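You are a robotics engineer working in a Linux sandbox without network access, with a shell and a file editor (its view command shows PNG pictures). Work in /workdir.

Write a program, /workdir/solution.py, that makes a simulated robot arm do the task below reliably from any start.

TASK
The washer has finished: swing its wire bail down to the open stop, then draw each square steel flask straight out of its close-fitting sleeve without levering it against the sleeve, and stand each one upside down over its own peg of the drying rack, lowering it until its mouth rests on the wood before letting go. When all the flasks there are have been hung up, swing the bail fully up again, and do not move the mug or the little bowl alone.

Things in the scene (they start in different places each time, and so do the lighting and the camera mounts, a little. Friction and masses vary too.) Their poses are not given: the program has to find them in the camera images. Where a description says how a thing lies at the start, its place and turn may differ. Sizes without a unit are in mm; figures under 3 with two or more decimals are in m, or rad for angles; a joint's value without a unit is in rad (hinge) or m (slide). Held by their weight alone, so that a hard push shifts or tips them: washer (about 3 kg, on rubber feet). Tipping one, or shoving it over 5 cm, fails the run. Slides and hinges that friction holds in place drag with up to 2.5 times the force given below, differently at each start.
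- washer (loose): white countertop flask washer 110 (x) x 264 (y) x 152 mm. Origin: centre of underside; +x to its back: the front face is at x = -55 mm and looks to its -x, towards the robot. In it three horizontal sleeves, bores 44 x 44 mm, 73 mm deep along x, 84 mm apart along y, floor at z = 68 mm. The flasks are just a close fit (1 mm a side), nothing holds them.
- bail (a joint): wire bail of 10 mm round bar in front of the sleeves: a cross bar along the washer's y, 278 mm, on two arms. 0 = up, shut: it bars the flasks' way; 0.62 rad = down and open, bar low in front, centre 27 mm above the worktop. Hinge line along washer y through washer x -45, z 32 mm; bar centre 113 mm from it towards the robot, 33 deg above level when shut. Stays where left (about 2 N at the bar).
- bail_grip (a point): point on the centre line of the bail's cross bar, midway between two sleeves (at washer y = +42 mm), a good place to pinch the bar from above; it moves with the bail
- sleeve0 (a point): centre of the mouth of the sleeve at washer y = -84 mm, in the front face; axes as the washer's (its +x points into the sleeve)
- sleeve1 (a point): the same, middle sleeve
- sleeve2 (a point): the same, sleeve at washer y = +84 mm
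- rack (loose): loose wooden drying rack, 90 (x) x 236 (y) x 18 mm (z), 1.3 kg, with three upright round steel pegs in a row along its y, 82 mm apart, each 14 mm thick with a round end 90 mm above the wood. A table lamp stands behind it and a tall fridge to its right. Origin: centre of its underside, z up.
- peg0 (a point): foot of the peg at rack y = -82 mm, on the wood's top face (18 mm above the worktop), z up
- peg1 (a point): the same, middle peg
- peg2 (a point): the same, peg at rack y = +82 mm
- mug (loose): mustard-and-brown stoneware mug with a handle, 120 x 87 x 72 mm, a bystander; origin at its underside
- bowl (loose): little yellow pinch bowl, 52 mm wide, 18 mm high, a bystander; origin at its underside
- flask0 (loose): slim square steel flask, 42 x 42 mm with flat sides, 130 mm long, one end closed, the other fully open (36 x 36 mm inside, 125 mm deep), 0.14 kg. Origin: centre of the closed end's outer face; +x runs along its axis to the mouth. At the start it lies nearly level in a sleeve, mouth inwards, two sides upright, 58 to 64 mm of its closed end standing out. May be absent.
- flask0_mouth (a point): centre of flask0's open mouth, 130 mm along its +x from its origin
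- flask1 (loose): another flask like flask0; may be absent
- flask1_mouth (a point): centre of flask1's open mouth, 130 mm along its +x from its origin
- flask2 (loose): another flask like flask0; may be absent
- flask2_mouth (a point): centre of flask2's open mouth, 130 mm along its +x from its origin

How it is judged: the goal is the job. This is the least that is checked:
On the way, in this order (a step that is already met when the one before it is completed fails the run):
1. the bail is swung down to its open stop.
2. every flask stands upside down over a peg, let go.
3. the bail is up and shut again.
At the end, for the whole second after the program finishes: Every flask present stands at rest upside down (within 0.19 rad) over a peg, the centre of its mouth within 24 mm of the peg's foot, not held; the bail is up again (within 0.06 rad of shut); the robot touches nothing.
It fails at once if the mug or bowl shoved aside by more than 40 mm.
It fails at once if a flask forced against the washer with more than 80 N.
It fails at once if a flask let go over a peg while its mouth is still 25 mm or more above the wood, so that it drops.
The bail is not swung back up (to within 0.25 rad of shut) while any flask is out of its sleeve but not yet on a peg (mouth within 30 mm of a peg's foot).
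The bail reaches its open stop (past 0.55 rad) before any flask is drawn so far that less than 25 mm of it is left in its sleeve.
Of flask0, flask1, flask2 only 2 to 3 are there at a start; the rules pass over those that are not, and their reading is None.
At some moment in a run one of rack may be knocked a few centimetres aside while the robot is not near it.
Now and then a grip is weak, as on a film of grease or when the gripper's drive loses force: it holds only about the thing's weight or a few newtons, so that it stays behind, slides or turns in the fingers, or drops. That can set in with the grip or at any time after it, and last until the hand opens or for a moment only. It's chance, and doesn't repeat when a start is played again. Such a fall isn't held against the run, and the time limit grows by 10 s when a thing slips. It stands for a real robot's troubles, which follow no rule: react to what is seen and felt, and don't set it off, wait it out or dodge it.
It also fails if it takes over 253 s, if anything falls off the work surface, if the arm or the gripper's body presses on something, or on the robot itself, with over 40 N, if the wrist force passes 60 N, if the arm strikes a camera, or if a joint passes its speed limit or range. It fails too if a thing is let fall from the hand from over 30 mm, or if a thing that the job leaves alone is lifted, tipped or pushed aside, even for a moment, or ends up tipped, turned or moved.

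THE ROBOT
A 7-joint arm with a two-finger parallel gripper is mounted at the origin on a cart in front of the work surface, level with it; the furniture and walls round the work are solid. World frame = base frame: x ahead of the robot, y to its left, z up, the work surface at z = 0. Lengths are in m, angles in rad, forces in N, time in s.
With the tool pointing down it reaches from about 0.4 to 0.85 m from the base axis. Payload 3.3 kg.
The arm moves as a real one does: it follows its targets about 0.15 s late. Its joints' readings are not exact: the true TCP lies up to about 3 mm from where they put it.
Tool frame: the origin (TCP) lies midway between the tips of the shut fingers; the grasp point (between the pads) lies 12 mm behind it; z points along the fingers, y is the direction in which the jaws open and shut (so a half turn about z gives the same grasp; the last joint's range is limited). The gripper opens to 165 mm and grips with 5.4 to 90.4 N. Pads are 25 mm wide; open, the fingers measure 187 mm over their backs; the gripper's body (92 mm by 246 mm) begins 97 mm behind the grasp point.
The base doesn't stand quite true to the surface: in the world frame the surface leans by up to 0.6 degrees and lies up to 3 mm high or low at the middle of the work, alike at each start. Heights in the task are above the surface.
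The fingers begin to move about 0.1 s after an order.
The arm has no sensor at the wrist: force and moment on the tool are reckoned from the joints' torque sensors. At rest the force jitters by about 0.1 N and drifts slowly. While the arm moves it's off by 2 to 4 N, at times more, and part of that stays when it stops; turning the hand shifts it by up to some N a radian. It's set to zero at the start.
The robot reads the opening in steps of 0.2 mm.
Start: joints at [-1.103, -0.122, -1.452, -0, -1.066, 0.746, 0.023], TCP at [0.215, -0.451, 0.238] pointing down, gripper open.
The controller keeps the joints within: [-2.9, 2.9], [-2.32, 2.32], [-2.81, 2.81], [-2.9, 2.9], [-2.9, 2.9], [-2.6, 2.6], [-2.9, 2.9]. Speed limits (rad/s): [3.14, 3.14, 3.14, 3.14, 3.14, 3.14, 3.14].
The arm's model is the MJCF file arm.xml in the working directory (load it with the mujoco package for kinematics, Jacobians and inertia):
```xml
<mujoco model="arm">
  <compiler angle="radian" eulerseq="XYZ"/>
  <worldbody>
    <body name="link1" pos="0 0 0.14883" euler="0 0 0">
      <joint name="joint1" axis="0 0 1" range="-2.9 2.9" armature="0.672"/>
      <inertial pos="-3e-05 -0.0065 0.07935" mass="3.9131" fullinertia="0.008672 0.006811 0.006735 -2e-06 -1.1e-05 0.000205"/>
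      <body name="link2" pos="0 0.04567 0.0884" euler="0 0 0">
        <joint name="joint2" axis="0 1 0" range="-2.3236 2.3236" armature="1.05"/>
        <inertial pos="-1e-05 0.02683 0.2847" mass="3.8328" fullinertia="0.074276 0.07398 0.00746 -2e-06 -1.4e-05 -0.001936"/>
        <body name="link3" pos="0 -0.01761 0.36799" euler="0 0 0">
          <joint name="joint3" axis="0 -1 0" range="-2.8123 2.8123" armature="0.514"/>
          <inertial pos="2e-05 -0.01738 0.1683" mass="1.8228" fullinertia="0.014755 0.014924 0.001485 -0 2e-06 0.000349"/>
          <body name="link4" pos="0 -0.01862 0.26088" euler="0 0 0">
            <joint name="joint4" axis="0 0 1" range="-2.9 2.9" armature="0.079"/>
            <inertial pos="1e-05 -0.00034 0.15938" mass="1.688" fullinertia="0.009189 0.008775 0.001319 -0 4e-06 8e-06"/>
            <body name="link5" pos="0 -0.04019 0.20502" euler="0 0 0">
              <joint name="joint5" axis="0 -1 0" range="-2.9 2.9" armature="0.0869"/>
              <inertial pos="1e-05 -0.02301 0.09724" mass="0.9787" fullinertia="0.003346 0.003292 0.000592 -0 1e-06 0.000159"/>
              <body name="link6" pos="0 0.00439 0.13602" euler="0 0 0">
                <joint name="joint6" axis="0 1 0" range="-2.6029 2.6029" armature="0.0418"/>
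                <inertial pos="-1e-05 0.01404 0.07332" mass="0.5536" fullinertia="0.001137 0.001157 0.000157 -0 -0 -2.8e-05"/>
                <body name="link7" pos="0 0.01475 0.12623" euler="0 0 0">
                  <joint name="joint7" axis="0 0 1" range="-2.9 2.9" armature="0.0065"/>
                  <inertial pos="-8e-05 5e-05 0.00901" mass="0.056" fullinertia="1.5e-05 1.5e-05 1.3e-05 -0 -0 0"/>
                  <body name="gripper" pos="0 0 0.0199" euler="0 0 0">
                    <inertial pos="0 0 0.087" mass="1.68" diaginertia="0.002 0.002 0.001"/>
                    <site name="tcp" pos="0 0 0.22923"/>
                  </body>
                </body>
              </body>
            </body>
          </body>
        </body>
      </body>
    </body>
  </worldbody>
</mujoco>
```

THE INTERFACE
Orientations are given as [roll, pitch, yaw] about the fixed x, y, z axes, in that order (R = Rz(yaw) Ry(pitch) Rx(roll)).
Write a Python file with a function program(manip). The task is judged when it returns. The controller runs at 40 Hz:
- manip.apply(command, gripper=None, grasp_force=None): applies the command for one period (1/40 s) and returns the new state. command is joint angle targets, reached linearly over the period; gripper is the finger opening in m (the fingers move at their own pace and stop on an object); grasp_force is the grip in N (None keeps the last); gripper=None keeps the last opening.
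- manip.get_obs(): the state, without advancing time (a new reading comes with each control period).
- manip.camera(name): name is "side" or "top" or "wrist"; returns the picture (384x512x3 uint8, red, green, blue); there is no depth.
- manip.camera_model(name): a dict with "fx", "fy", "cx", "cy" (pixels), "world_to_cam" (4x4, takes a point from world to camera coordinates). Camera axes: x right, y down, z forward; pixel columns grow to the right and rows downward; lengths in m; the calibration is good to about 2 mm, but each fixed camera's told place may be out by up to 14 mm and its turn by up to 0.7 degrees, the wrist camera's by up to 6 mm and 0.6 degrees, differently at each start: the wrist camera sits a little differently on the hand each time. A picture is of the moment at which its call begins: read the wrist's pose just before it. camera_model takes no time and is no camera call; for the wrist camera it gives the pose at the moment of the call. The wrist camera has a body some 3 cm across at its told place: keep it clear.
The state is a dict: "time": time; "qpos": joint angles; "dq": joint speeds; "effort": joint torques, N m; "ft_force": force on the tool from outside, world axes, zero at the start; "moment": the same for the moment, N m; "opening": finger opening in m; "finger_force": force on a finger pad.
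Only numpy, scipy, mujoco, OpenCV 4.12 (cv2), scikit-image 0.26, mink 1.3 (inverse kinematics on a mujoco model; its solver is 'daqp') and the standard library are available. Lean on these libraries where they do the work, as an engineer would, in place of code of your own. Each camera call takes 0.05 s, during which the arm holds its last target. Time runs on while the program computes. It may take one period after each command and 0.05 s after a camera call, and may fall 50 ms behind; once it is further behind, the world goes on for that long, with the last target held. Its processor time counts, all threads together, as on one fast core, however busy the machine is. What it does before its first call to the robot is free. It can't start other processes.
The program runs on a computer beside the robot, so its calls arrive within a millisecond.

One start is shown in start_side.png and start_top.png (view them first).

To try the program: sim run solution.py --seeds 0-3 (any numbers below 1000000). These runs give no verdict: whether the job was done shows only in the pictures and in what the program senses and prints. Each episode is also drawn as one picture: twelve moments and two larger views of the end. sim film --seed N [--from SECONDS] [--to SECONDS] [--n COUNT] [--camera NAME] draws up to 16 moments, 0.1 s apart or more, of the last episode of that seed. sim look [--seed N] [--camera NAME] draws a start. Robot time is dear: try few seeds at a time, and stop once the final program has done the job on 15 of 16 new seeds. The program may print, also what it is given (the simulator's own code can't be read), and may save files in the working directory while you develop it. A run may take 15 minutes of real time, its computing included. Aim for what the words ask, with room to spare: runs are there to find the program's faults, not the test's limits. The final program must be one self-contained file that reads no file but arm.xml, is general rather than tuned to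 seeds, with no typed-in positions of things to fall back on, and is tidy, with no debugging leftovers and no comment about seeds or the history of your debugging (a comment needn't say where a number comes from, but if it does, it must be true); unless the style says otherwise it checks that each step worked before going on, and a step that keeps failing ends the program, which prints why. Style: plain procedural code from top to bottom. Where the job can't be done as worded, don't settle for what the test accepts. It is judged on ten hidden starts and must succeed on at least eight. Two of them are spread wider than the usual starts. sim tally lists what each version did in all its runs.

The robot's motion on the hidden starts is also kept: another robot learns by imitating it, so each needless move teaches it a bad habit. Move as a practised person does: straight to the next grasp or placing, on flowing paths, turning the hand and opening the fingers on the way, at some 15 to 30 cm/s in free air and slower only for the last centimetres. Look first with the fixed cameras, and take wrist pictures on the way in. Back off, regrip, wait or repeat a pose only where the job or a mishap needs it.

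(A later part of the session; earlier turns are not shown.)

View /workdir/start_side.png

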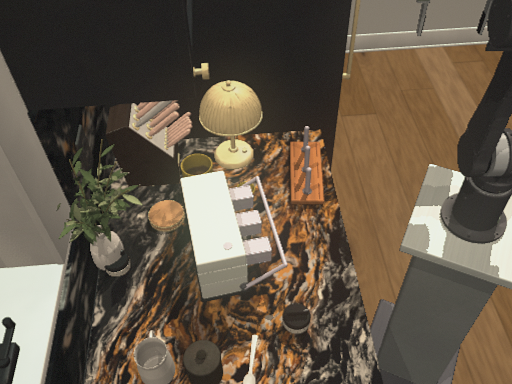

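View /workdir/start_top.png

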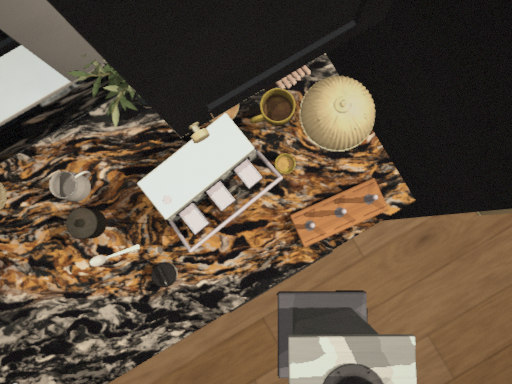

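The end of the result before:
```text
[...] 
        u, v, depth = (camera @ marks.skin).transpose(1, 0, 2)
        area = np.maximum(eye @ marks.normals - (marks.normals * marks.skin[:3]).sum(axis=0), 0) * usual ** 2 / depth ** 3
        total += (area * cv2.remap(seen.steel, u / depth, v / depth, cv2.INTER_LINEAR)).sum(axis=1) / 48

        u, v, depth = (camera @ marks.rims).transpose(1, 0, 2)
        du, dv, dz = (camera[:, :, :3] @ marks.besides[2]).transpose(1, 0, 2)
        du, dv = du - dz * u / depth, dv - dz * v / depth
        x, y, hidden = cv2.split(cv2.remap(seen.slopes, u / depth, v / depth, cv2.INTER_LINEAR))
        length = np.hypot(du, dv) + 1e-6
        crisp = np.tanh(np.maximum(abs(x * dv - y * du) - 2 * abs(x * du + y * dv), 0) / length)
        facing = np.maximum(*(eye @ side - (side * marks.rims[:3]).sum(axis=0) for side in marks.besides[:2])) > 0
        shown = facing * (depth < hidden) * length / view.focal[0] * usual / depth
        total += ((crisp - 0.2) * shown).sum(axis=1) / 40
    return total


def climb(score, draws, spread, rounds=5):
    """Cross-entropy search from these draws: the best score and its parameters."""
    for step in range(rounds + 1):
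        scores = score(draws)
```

```bash
cd /workdir && wc -l solution.py && sed -n 1,520p solution.py
```

```bash
cd /workdir && sed -n 520,1000p solution.py
```

```bash
cd /workdir && sed -n 1000,1500p solution.py
```

```text
1479 solution.py
"""Unload the flask washer: bail down, each flask upside down over a peg, bail up.

The fixed cameras find things; the wrist camera refines them on the way in. All pictures
feed one Kalman filter that holds the poses of the cameras, the washer and the rack.
A hand pose is [x, y, z, heading, pitch, spin]: the grasp point and Z-Y-Z Euler angles.
"""
from itertools import combinations, permutations, product
from types import SimpleNamespace

import cv2
import mink
import mujoco
import numpy as np
from scipy.spatial.transform import Rotation

TICK = 1 / 40
GRASP_TO_TCP = 0.012
REACH = (0.33, 0.90)

# Sizes of things, each in its own frame.
WASHER_BOX = np.array([[-0.055, -0.132, 0.0], [0.055, 0.132, 0.152]])
RACK_BOX = np.array([[-0.045, -0.118, 0.0], [0.045, 0.118, 0.018]])
FLASK_BOX = np.array([[0.0, -0.021, -0.021], [0.130, 0.021, 0.021]])
FLASK_LENGTH, FLASK_WIDTH = 0.130, 0.042
SLEEVE_Y = (-0.084, 0.0, 0.084)
SLEEVE_FRONT, SLEEVE_Z, FLASK_END_X = -0.055, 0.089, -0.116
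BEZEL_HALF = 0.026
PEG_Y = (-0.082, 0.0, 0.082)
PEG_FOOT, PEG_TIP, PEG_RADIUS, COLLAR_RADIUS = 0.018, 0.108, 0.007, 0.012
HINGE = np.array([-0.045, 0.0, 0.032])
BAIL_ARM, BAIL_HALF, BAIL_RADIUS, BAIL_GRIP_Y = 0.113, 0.138, 0.005, 0.042
BAIL_RISE, BAIL_OPEN = np.radians(33), 0.62
# Holes in the hand's bracket, from the grasp point, measured in wrist pictures.
BRACKET_HOLES = np.array([[-56.0, 8.35, -122.1], [-56.0, -6.9, -122.1],
                          [-41.95, 8.35, -127.9], [-41.95, -7.0, -127.9]]) / 1000

# A grip on a flask is [along, up, tilt]: the grasp point in the flask's frame, and the
# angle between the fingers and the flask's axis.
GRIP_ALONG, GRIP_UP = 0.030, -0.003
TILTS = np.radians([45, 37, 53, 61, 29, 21, 69])
FLASK_OPENING, FLASK_FORCE = 0.064, 45.0
BAIL_OPENING, BAIL_FORCE = 0.028, 14.0
HOVER = PEG_TIP + 0.022

METRIC = np.array([1, 1, 1, 0.18, 0.18, 0.18])
SPEED, ACCELERATION, JOINT_SPEED = 0.29, 0.8, 1.9
ROOM = 0.03
UP = np.array([0, 0, 1.0, 0, 0, 0])
BUMP, NUDGE = 12.0, 22.0

# The filter's state: a small shift and turn of each of these, in its own frame.
SLOT = {name: slice(6 * i, 6 * i + 6)
        for i, name in enumerate(("top", "side", "wrist", "washer", "rack"))}
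ARM_ERROR = [0.0008] * 3 + [0.001, 0.001, 0.002]
LIGHT, WOOD, STEEL = range(3)
RANDOM = np.random.default_rng(0)


# ---------------------------------------------------------------- geometry

def frame(position=(0, 0, 0), turn=(0, 0, 0)):
    """4x4 pose from a position and a rotation vector."""
    pose = np.eye(4)
    pose[:3, :3] = cv2.Rodrigues(np.array(turn, float))[0]
    pose[:3, 3] = position
    return pose


def moved(pose, points):
    return np.asarray(points) @ pose[:3, :3].T + pose[:3, 3]


def unit(vectors):
    return vectors / np.linalg.norm(vectors, axis=-1, keepdims=True)


def bearing(point):
    return np.arctan2(point[1], point[0])


def heading(pose):
    return bearing(pose[:, 0])


def wrapped(angle):
    return (angle + np.pi) % (2 * np.pi) - np.pi


def hand_frame(pose):
    matrix = frame(pose[:3])
    matrix[:3, :3] = Rotation.from_euler("ZYZ", pose[3:]).as_matrix()
    return matrix


def bail_frame(s, angle):
    """Origin on the hinge line, the arms along -x."""
    return s.pose["washer"] @ frame(HINGE, (0, BAIL_RISE - angle, 0))


def bar_centre(s, angle, y):
    return moved(bail_frame(s, angle), (-BAIL_ARM, y, 0))


def frames(positions, headings, dips, rolls=0.0):
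    """Poses whose x axes have these headings and dip this far below level."""
    angles = np.stack(np.broadcast_arrays(headings, dips, rolls), axis=-1)
    poses = np.zeros(angles.shape[:-1] + (4, 4))
    poses[..., :3, :3] = Rotation.from_euler("ZYX", angles).as_matrix()
    poses[..., :3, 3], poses[..., 3, 3] = positions, 1
    return poses


def held_frame(grip):
    """The flask's pose in the hand's frame, for one grip or many."""
    grip = np.asarray(grip)
    return np.linalg.inv(frames(grip[..., [0, 0, 1]] * [1, 0, 1], 0.0, np.pi / 2 + grip[..., 2]))


def gripping(end, turn, dip, grip):
    """The hand's pose for a grip on a flask whose closed end is at `end`."""
    point = moved(frame(end, (0, 0, turn)) @ frame(turn=(0, dip, 0)), (grip[0], 0, grip[1]))
    return np.r_[point, turn, np.pi / 2 + dip + grip[2], 0]


def backed(pose, distance, up=0.0):
    """A hand pose drawn back along the fingers, and raised."""
    return pose + np.r_[(0, 0, up) - distance * hand_frame(pose)[:3, 2], 0, 0, 0]


def drawn_back(s, pose, distance):
    """A hand pose moved away from the washer, along its sleeves."""
    return pose - np.r_[distance * s.pose["washer"][:3, 0], 0, 0, 0]


def droop(end):
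    """How far a flask sags within its sleeve's 2 mm of play, its closed end at washer x = `end`."""
    return 0.002 / max(end + FLASK_LENGTH - SLEEVE_FRONT, 0.012)


def in_sleeve(s, sleeve, end=FLASK_END_X):
    height = SLEEVE_Z - droop(end) * (SLEEVE_FRONT - end)
    return s.pose["washer"] @ frame((end, SLEEVE_Y[sleeve], height), (0, -droop(end), 0))


def peg_point(s, peg, height=PEG_FOOT):
    return moved(s.pose["rack"], (0, PEG_Y[peg], height))


def on_peg(s, peg, turn):
    """Pose of a flask standing over a peg, turned by `turn` on the rack."""
    top = frame((0, PEG_Y[peg], PEG_FOOT + FLASK_LENGTH), (0, 0, turn))
    return s.pose["rack"] @ top @ frame(turn=(0, np.pi / 2, 0))


# ---------------------------------------------------------------- the robot's model of the scene

def build_scene(s, lamp=None, walls=()):
    """A MuJoCo model for clearances and lines of sight.

    Geom group 0 may look like steel, group 1 does not, and group 3 hides nothing from view.
    The large ball behind the hand is the room that the arm's wrist needs from furniture and from the arm's base.
    """
    # Moving boxes are meshes, because MuJoCo's box-to-box test gives no sound gaps.
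    cube = " ".join(map(str, np.ravel(list(product((-1, 1), repeat=3)))))
    meshes = [f'<mesh name="{name}" vertex="{cube}" scale="{size}"/>' for name, size in (
        ("case", "0.030 0.123 0.0455"), ("rail", "0.021 0.123 0.015"), ("bracket", "0.018 0.0135 0.002"),
        ("finger", "0.0125 0.006 0.055"), ("flask", "0.065 0.021 0.021"))]
    fixed = ['<geom group="3" conaffinity="3" pos="{} {} 0.4" size="{} 0.002 0.5" xyaxes="{} {} 0 {} {} 0"/>'.format(
        *(a + b)[:2] / 2, np.linalg.norm(b - a) / 2, *(b - a)[:2], a[1] - b[1], b[0] - a[0]) for a, b in walls]
    if lamp is not None:
        x, y, z, radius = lamp
        dome = [(radius * np.cos(up) * np.cos(turn) + x, radius * np.cos(up) * np.sin(turn) + y, radius * np.sin(up) + z)
                for turn in np.arange(24) * np.pi / 12 for up in np.linspace(-0.13, 1.45, 8)]
        meshes.append(f'<mesh name="shade" vertex="{" ".join(map(str, np.ravel(dome)))}"/>')
        fixed += ['<geom group="1" type="mesh" mesh="shade"/>',
                  f'<geom group="1" type="cylinder" pos="{x} {y} 0" size="{0.7 * radius} 0.025"/>']
    pegs = [f'<geom type="capsule" fromto="0 {y} 0.018 0 {y} 0.101" size="0.007"/>' for y in PEG_Y]
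    rods = [f'<geom type="capsule" fromto="{ends}" size="0.005"/>' for ends in
            ("0 0.138 0 -0.113 0.138 0", "-0.113 0.138 0 -0.113 -0.138 0", "-0.113 -0.138 0 0 -0.138 0")]
    flasks = [f'<body name="flask{i}" mocap="true"><geom pos="0.065 0 0" size="0.065 0.021 0.021"/></body>'
              for i in range(3)]
    links = [f'<body name="link{i}" mocap="true"><geom type="capsule" conaffinity="0" '
             f'fromto="0 0 0 0 0 {length}" size="{radius}"/></body>'
             for i, length, radius in ((2, 0.37, 0.07), (3, 0.26, 0.07), (4, 0.2, 0.08), (5, 0.14, 0.06))]
    s.scene = mujoco.MjData(mujoco.MjModel.from_xml_string(f"""
    <mujoco>
      <option><flag midphase="disable" multiccd="disable"/></option>
      <default>
        <geom type="box" contype="0" conaffinity="1"/>
        <default class="moving"><geom type="mesh" contype="1" conaffinity="0" margin="{ROOM}"/></default>
      </default>
      <asset>{"".join(meshes)}</asset>
      <worldbody>
        <geom group="3" type="plane" size="2 2 1"/>
        <geom type="capsule" conaffinity="3" fromto="0 0 0 0 0 0.237" size="0.09"/>
        {"".join(fixed + flasks + links)}
        <body name="washer" mocap="true"><geom pos="0 0 0.076" size="0.055 0.132 0.076"/></body>
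        <body name="bail" mocap="true">{"".join(rods)}</body>
        <body name="rack" mocap="true">
          <geom group="1" pos="0 0 0.009" size="0.045 0.118 0.009"/>{"".join(pegs)}
        </body>
        <body name="hand" childclass="moving"><freejoint/>
          <geom mesh="case" pos="0 0 -0.1715"/>
          <geom mesh="rail" pos="0 0 -0.112"/>
          <geom mesh="bracket" pos="-0.0432 0 -0.126" euler="0 22.4 0"/>
          <geom group="3" type="sphere" pos="-0.066 0.012 -0.198" size="0.024"/>
          <geom type="capsule" fromto="0 0 -0.25 0 0 -0.365" size="0.045"/>
          <geom group="3" type="sphere" contype="2" pos="0 0 -0.365" size="0.12"/>
          <geom name="left" mesh="finger" pos="0 0.03 -0.043"/>
          <geom name="right" mesh="finger" pos="0 -0.03 -0.043"/>
        </body>
        <body name="held" childclass="moving"><freejoint/><geom mesh="flask" pos="0.065 0 0"/></body>
      </worldbody>
    </mujoco>"""))


def put(s, name, pose):
    """Place a body of the scene model; None takes it out of the way."""
    body = s.scene.model.body(name)
    pose = frame((0, 0, 5 + body.id)) if pose is None else pose
    quat = np.zeros(4)
    mujoco.mju_mat2Quat(quat, pose[:3, :3].ravel())
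    if body.mocapid[0] >= 0:
        s.scene.mocap_pos[body.mocapid[0]], s.scene.mocap_quat[body.mocapid[0]] = pose[:3, 3], quat
    else:
        start = s.scene.model.jnt_qposadr[body.jntadr[0]]
        s.scene.qpos[start:start + 7] = np.r_[pose[:3, 3], quat]


def arrange(s, opening, pegs=None):
    """Bring the scene model up to date; `pegs` stands in for the flasks now on pegs."""
    flasks = [on_peg(s, *item) for item in (s.pegs if pegs is None else pegs).items()]
    flasks += [in_sleeve(s, *item) for item in s.sleeves.items()]
    for i in range(3):
        put(s, f"flask{i}", flasks[i] if i < len(flasks) else None)
    put(s, "washer", s.pose["washer"])
    put(s, "bail", bail_frame(s, s.bail))
    put(s, "rack", s.pose["rack"])
    s.scene.model.geom("left").pos[1] = opening / 2 + 0.006
    s.scene.model.geom("right").pos[1] = -opening / 2 - 0.006


def stage(s, view):
    """Set the scene model as it was when a picture was taken."""
    arrange(s, view.opening)
    put(s, "hand", view.hand)
    put(s, "held", None if s.grip is None else view.hand @ held_frame(s.grip))
    for name, pose in view.links.items():
        put(s, name, None if view.name == "wrist" else pose)
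    mujoco.mj_kinematics(s.scene.model, s.scene)


def in_sight(s, view, points, body):
    """Which of these world points on `body` show in the picture."""
    stage(s, view)
    eye = camera_pose(s, view)[:3, 3].copy()
    hits, distance = np.zeros(len(points), np.int32), np.zeros(len(points))
    mujoco.mj_multiRay(s.scene.model, s.scene, eye, unit(points - eye).ravel(), np.uint8([1, 1, 0, 0, 0, 0]),
                       True, s.scene.model.body(body).id, hits, distance, None, len(points), 3.0)
    pixels = project(s, view, points)
    inside = ((pixels > 3) & (pixels < np.array(view.image.shape[1::-1]) - 4)).all(axis=1)
    return inside & ((hits < 0) | (distance > np.linalg.norm(points - eye, axis=1) - 0.003))


def known_depths(s, view):
    """For each pixel, the rough depth of the nearest known thing that may look like a flask; 9 where there is none."""
    stage(s, view)
    model, depths = s.scene.model, np.full(view.image.shape[:2], 9, np.float32)
    signs = np.array(list(product((-1, 1), repeat=3)))
    centres = moved(np.linalg.inv(camera_pose(s, view)), s.scene.geom_xpos)[:, 2]
    centres[model.geom_bodyid == model.body("hand").id] = 0
    for geom in np.argsort(-centres):
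        if model.geom_group[geom] == 0 and model.geom_bodyid[geom] != model.body("held").id \
                and s.scene.geom_xpos[geom, 2] < 2:
            corners = model.geom_aabb[geom, :3] + signs * (model.geom_aabb[geom, 3:] + 0.0005)
            pixels = project(s, view, s.scene.geom_xpos[geom] + corners @ s.scene.geom_xmat[geom].reshape(3, 3).T)
            cv2.fillConvexPoly(depths, cv2.convexHull(np.int32(np.rint(pixels))), float(centres[geom]))
    return depths


# ---------------------------------------------------------------- pictures

def measured_hand(s):
    s.joints.update(s.obs["qpos"])
    tcp = s.joints.get_transform_frame_to_world("tcp", "site").as_matrix()
    return tcp @ frame((0, 0, -GRASP_TO_TCP))


def take_picture(s, name):
    """A picture, with the arm's pose at that moment and how light, wooden and steely each pixel is."""
    s.obs = s.manip.get_obs()
    hand, lens = measured_hand(s), s.manip.camera_model(name)
    links = {f"link{i}": s.joints.get_transform_frame_to_world(f"link{i}", "body").as_matrix()
             for i in range(2, 6)}
    if name not in s.pose:
        told = np.linalg.inv(lens["world_to_cam"])
        s.pose[name] = np.linalg.inv(hand) @ told if name == "wrist" else told
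    image = s.manip.camera(name).astype(np.float32) / 255
    hue, saturation, value = cv2.split(cv2.cvtColor(image, cv2.COLOR_RGB2HSV))
    light = np.sqrt(value * (1 - saturation))
    wood = (np.clip((9 - abs(hue - 26)) / 3, 0, 1) * np.clip((0.2 - abs(saturation - 0.56)) / 0.06, 0, 1)
            * np.clip((value - 0.22) / 0.2, 0, 1))
    steel = np.clip((0.3 - saturation) / 0.2, 0, 1) * np.clip((value - 0.15) / 0.2, 0, 1)
    return SimpleNamespace(
        name=name, image=image, hand=hand, links=links, opening=s.obs["opening"],
        hsv=(hue, saturation, value), channels=(light, wood, steel),
        focal=np.array([lens["fx"], lens["fy"]]), centre=np.array([lens["cx"], lens["cy"]]))


def camera_pose(s, view):
    return view.hand @ s.pose["wrist"] if view.name == "wrist" else s.pose[view.name]


def project(s, view, points):
    local = moved(np.linalg.inv(camera_pose(s, view)), points)
    return view.focal * local[..., :2] / np.maximum(local[..., 2:], 0.01) + view.centre


def rays(s, view, pixels):
    """The camera's place and the world directions of these pixels."""
    pose = camera_pose(s, view)
    local = np.c_[(np.atleast_2d(pixels) - view.centre) / view.focal, np.ones(len(np.atleast_2d(pixels)))]
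    return pose[:3, 3], unit(local @ pose[:3, :3].T)


def sample(picture, pixels):
    flat = pixels.reshape(len(pixels), -1, 2).astype(np.float32)
    return cv2.remap(picture, flat, None, cv2.INTER_LINEAR).reshape(pixels.shape[:-1] + picture.shape[2:])


# ---------------------------------------------------------------- outlines and their fit

def pieces(a, b, outward, channel, length=0.03):
    """An edge cut into rows of [start, end, outward direction, channel]."""
    ends = np.linspace(a, b, max(1, round(np.linalg.norm(b - a) / length)) + 1)
    return [np.r_[p, q, outward, channel] for p, q in zip(ends, ends[1:])]


def moved_outline(pose, rows):
    return np.c_[moved(pose, rows[:, :3]), moved(pose, rows[:, 3:6]), rows[:, 6:9] @ pose[:3, :3].T, rows[:, 9]]


def rod_outline(a, b, radius, eye, channel):
    a, b = np.array(a, float), np.array(b, float)
    side = unit(np.cross(b - a, a - eye))
    return [row for out in (side, -side) for row in pieces(a + radius * out, b + radius * out, out, channel)]


def box_outline(box, radius, eye, channel):
    """Silhouette, from `eye`, of a box whose edges are rounded."""
    rows, core = [], box + [[radius], [-radius]]
    facing = np.array([eye < box[0], eye > box[1]])
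    for along, i, j in ((0, 1, 2), (1, 2, 0), (2, 0, 1)):
        for p, q in ((0, 0), (0, 1), (1, 0), (1, 1)):
            if facing[p, i] != facing[q, j]:
                ends = core + [[0.002], [-0.002]]
                ends[:, i], ends[:, j] = core[p, i], core[q, j]
                out = unit(np.cross(ends[1] - ends[0], ends[0] - eye))
                out *= np.sign(out @ (ends[0] - box.mean(axis=0)))
                rows += pieces(*(ends + radius * out), out, channel)
    return rows


def washer_outline(eye):
    """The case's upper silhouette, the lid's near edges and the sleeves' black frames."""
    rows = [row for row in box_outline(WASHER_BOX, 0.004, eye, LIGHT) if min(row[2], row[5]) > 0.05]
    x, y, z = WASHER_BOX[1] - 0.0012
    if eye[0] < -x:
        rows += pieces(np.array([-x, 0.006 - y, z]), np.array([-x, y - 0.006, z]), (-1, 0, -1), LIGHT)
    if eye[1] > y:
        rows += pieces(np.array([0.006 - x, y, z]), np.array([x - 0.006, y, z]), (0, 1, -1), LIGHT)
    if eye[0] < -0.15 and np.linalg.norm(eye) < 0.7:
        for centre in SLEEVE_Y:
            left, right = (np.array([SLEEVE_FRONT, centre + k * BEZEL_HALF, 0.090 + BEZEL_HALF]) for k in (1, -1))
            rows += pieces(left, right, (0, 0, -1), LIGHT)
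            rows += pieces(left, left - [0, 0, 0.035], (0, -1, 0), LIGHT)
            rows += pieces(right, right - [0, 0, 0.035], (0, 1, 0), LIGHT)
    return rows


def rack_outline(eye):
    """The board's silhouette, the pegs, and the near half of the collar at each peg's foot."""
    rows = box_outline(RACK_BOX, 0.003, eye, WOOD)
    for y in PEG_Y:
        foot = np.array([0, y, PEG_FOOT])
        rows += rod_outline(foot + [0, 0, 0.012], (0, y, PEG_TIP - 0.006), PEG_RADIUS, eye, STEEL)
        for angle in bearing(eye - foot) + np.radians([-55, 0, 55]):
            out, side = np.array([[np.cos(angle), np.sin(angle), 0], [-np.sin(angle), np.cos(angle), 0]])
            a, b = (foot + COLLAR_RADIUS * (0.96 * out + k * side) for k in (-0.45, 0.45))
            rows += [np.r_[a, b, -out, WOOD], np.r_[a, b, out, STEEL]]
    return rows


def bail_outline(eye, angles):
    """The bail at each of these angles, in the washer's frame, the same number of pieces for each."""
    middle = frame(HINGE, (0, BAIL_RISE - np.mean(angles), 0))
    eye = moved(np.linalg.inv(middle), eye)
    rows = rod_outline((-BAIL_ARM, -0.13, 0), (-BAIL_ARM, 0.13, 0), BAIL_RADIUS, eye, STEEL)
    for y in (-BAIL_HALF, BAIL_HALF):
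        rows += rod_outline((-0.105, y, 0), (-0.025, y, 0), BAIL_RADIUS, eye, STEEL)
    return np.vstack([moved_outline(frame(HINGE, (0, BAIL_RISE - angle, 0)), np.array(rows)) for angle in angles])


def visible_edges(s, view, pose, outline, body):
    """The pieces of an outline that show in a picture: ends, middles, pixels and pixel normals."""
    eye = camera_pose(s, view)[:3, 3]
    rows = np.array(outline(moved(np.linalg.inv(pose), eye)))
    ends = moved(pose, rows[:, :6].reshape(-1, 2, 3))
    pixels = project(s, view, ends)
    along = pixels[:, 1] - pixels[:, 0]
    keep = in_sight(s, view, ends.reshape(-1, 3), body).reshape(-1, 2).all(axis=1)
    keep &= np.linalg.norm(along, axis=1) > 4
    rows, ends, pixels, normals = rows[keep], ends[keep], pixels[keep], unit(along[keep]) @ [[0, 1], [-1, 0]]
    outward = project(s, view, ends[:, 0] + 0.001 * rows[:, 6:9] @ pose[:3, :3].T) - pixels[:, 0]
    normals *= np.sign((normals * outward).sum(axis=1, keepdims=True))
    return SimpleNamespace(middles=ends.mean(axis=1), pixels=pixels, normals=normals, channel=rows[:, 9],
                           keep=keep, scale=view.focal[0] / np.linalg.norm(ends[:, 0] - eye, axis=1))


def edge_strength(view, edges, offsets):
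    """How sharply each piece's channel falls outwards, at these pixel offsets along its normal."""
    spots = edges.pixels[:, :1] + np.linspace(0.06, 0.94, 8)[:, None] * np.diff(edges.pixels, axis=1)
    spots = spots[:, :, None] + offsets[:, None] * edges.normals[:, None, None]
    strength = np.zeros((len(spots), len(offsets)))
    for channel, knee in ((LIGHT, 0.2), (WOOD, 0.7), (STEEL, 0.7)):
        rows = edges.channel == channel
        if rows.any():
            step = edges.normals[rows, None, None]
            fall = (sample(view.channels[channel], spots[rows] - step)
                    - sample(view.channels[channel], spots[rows] + step))
            strength[rows] = np.tanh(fall / knee).mean(axis=1)
    return strength


def pixel_jacobian(s, view, points, normals, body=None):
    """Change of the points' pixels along `normals` with the filter's state."""
    camera = camera_pose(s, view)
    local = moved(np.linalg.inv(camera), points)
    scaled = normals * view.focal / local[:, 2:]
    slope = np.c_[scaled, -(scaled * local[:, :2]).sum(axis=1) / local[:, 2]]
    jacobian = np.zeros((len(points), len(s.covariance)))
    jacobian[:, SLOT[view.name]] = -np.c_[slope, np.cross(local, slope)]
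    if body:
        slope = slope @ camera[:3, :3].T @ s.pose[body][:3, :3]
        jacobian[:, SLOT[body]] = np.c_[slope, np.cross(moved(np.linalg.inv(s.pose[body]), points), slope)]
    return jacobian


def correct(s, poses, change):
    for name in poses.keys() & SLOT.keys():
        s.pose[name] = poses[name] @ frame(*change[SLOT[name]].reshape(2, 3))


def loosen(s, name, spread):
    s.covariance[SLOT[name], SLOT[name]] += np.diag(np.square(spread))


def best_guess(strength, offsets, jacobian, covariance):
    """The likely change of state that lays most pieces on edges (cross-entropy search)."""
    root = np.linalg.cholesky(covariance)
    gains, sizes, directions = np.linalg.svd(jacobian @ root, full_matrices=False)
    gains, directions = gains[:, :5] * sizes[:5], directions[:5]
    draws = 1.3 * RANDOM.standard_normal((1500, len(directions)))
    step = offsets[1] - offsets[0]
    for blur in (2.0, 1.5, 1.0, 0.6):
        smooth = cv2.GaussianBlur(np.maximum(strength, 0) ** 2, (0, 1), blur / step) * (1 + blur)
        index = np.clip(np.rint((draws @ gains.T - offsets[0]) / step), 0, len(offsets) - 1).astype(int)
        score = smooth[np.arange(len(smooth)), index].sum(axis=1) - 0.1 * (draws ** 2).sum(axis=1)
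        elite = draws[np.argsort(-score)[:12]]
        jitter = np.minimum(0.5, blur / np.abs(gains).max(axis=0))
        draws = np.r_[elite, np.repeat(elite, 50, axis=0) + jitter * RANDOM.standard_normal((600, len(jitter)))]
    return root @ directions.T @ elite[0]


def refine(s, views, body, share=0.35):
    """Update the filter with a body's outline and return how well it fits: 0, and no change, below this share."""
    outline = washer_outline if body == "washer" else rack_outline
    before, change, offsets = dict(s.pose), np.zeros(len(s.covariance)), np.arange(-3, 3.1, 0.5)
    for search in (True, False, False):
        seen = [(view, visible_edges(s, view, s.pose[body], outline, body)) for view in views]
        jacobian = np.vstack([pixel_jacobian(s, view, edges.middles, edges.normals, body) for view, edges in seen])
        if len(jacobian) < 6:
            s.pose = before
            return 0.0
        if search:
            span = min(90, 3 + 3 * np.sqrt(((jacobian @ s.covariance) * jacobian).sum(axis=1).max()))
            wide = np.arange(-span, span, 1.0)
            change = best_guess(np.vstack([edge_strength(*pair, wide) for pair in seen]), wide, jacobian, s.covariance)
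        else:
            strength = np.vstack([edge_strength(*pair, offsets) for pair in seen])
            peak, where = strength.max(axis=1), offsets[strength.argmax(axis=1)]
            mass = np.maximum(strength - 0.5 * peak[:, None], 1e-9) * (abs(offsets - where[:, None]) < 2.1)
            found = (mass @ offsets) / mass.sum(axis=1) + jacobian @ change
            noise = 0.4 + 0.0008 * np.concatenate([edges.scale for _, edges in seen])
            for _ in range(4):
                misfit = (found - jacobian @ change) / noise
                weight = (peak > 0.3) * peak / (noise * (1 + misfit ** 2 / 3)) ** 2
                covariance = np.linalg.inv(np.linalg.inv(s.covariance) + jacobian.T * weight @ jacobian)
                change = covariance @ (jacobian.T @ (weight * found))
        correct(s, before, change)
    agreed = (peak > 0.3) & (abs(misfit) < 1.5)
    if agreed.mean() < share or agreed.sum() < 5:
        s.pose = before
        return 0.0
    s.covariance = (covariance + covariance.T) / 2
    return peak[agreed].sum() * agreed.mean()


def calibrate_wrist(s, view):
    """Find how the wrist camera sits on the hand from the four holes in the bracket."""
    grey, holes = view.hsv[2], moved(view.hand, BRACKET_HOLES)
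    plate = cv2.morphologyEx(grey, cv2.MORPH_CLOSE, np.ones((15, 15)))
    spots = cv2.GaussianBlur((plate - grey) / (plate + 0.08), (0, 0), 2.5)
    told = np.rint(project(s, view, holes)).astype(int)
    fit = np.minimum.reduce([spots[v - 35:v + 36, u - 35:u + 36] for u, v in told])
    _, darkness, _, shift = cv2.minMaxLoc(fit)
    if darkness < 0.1:
        return
    found, (rows, columns) = [], np.mgrid[-9:10, -9:10]
    for u, v in told + shift - 35:
```

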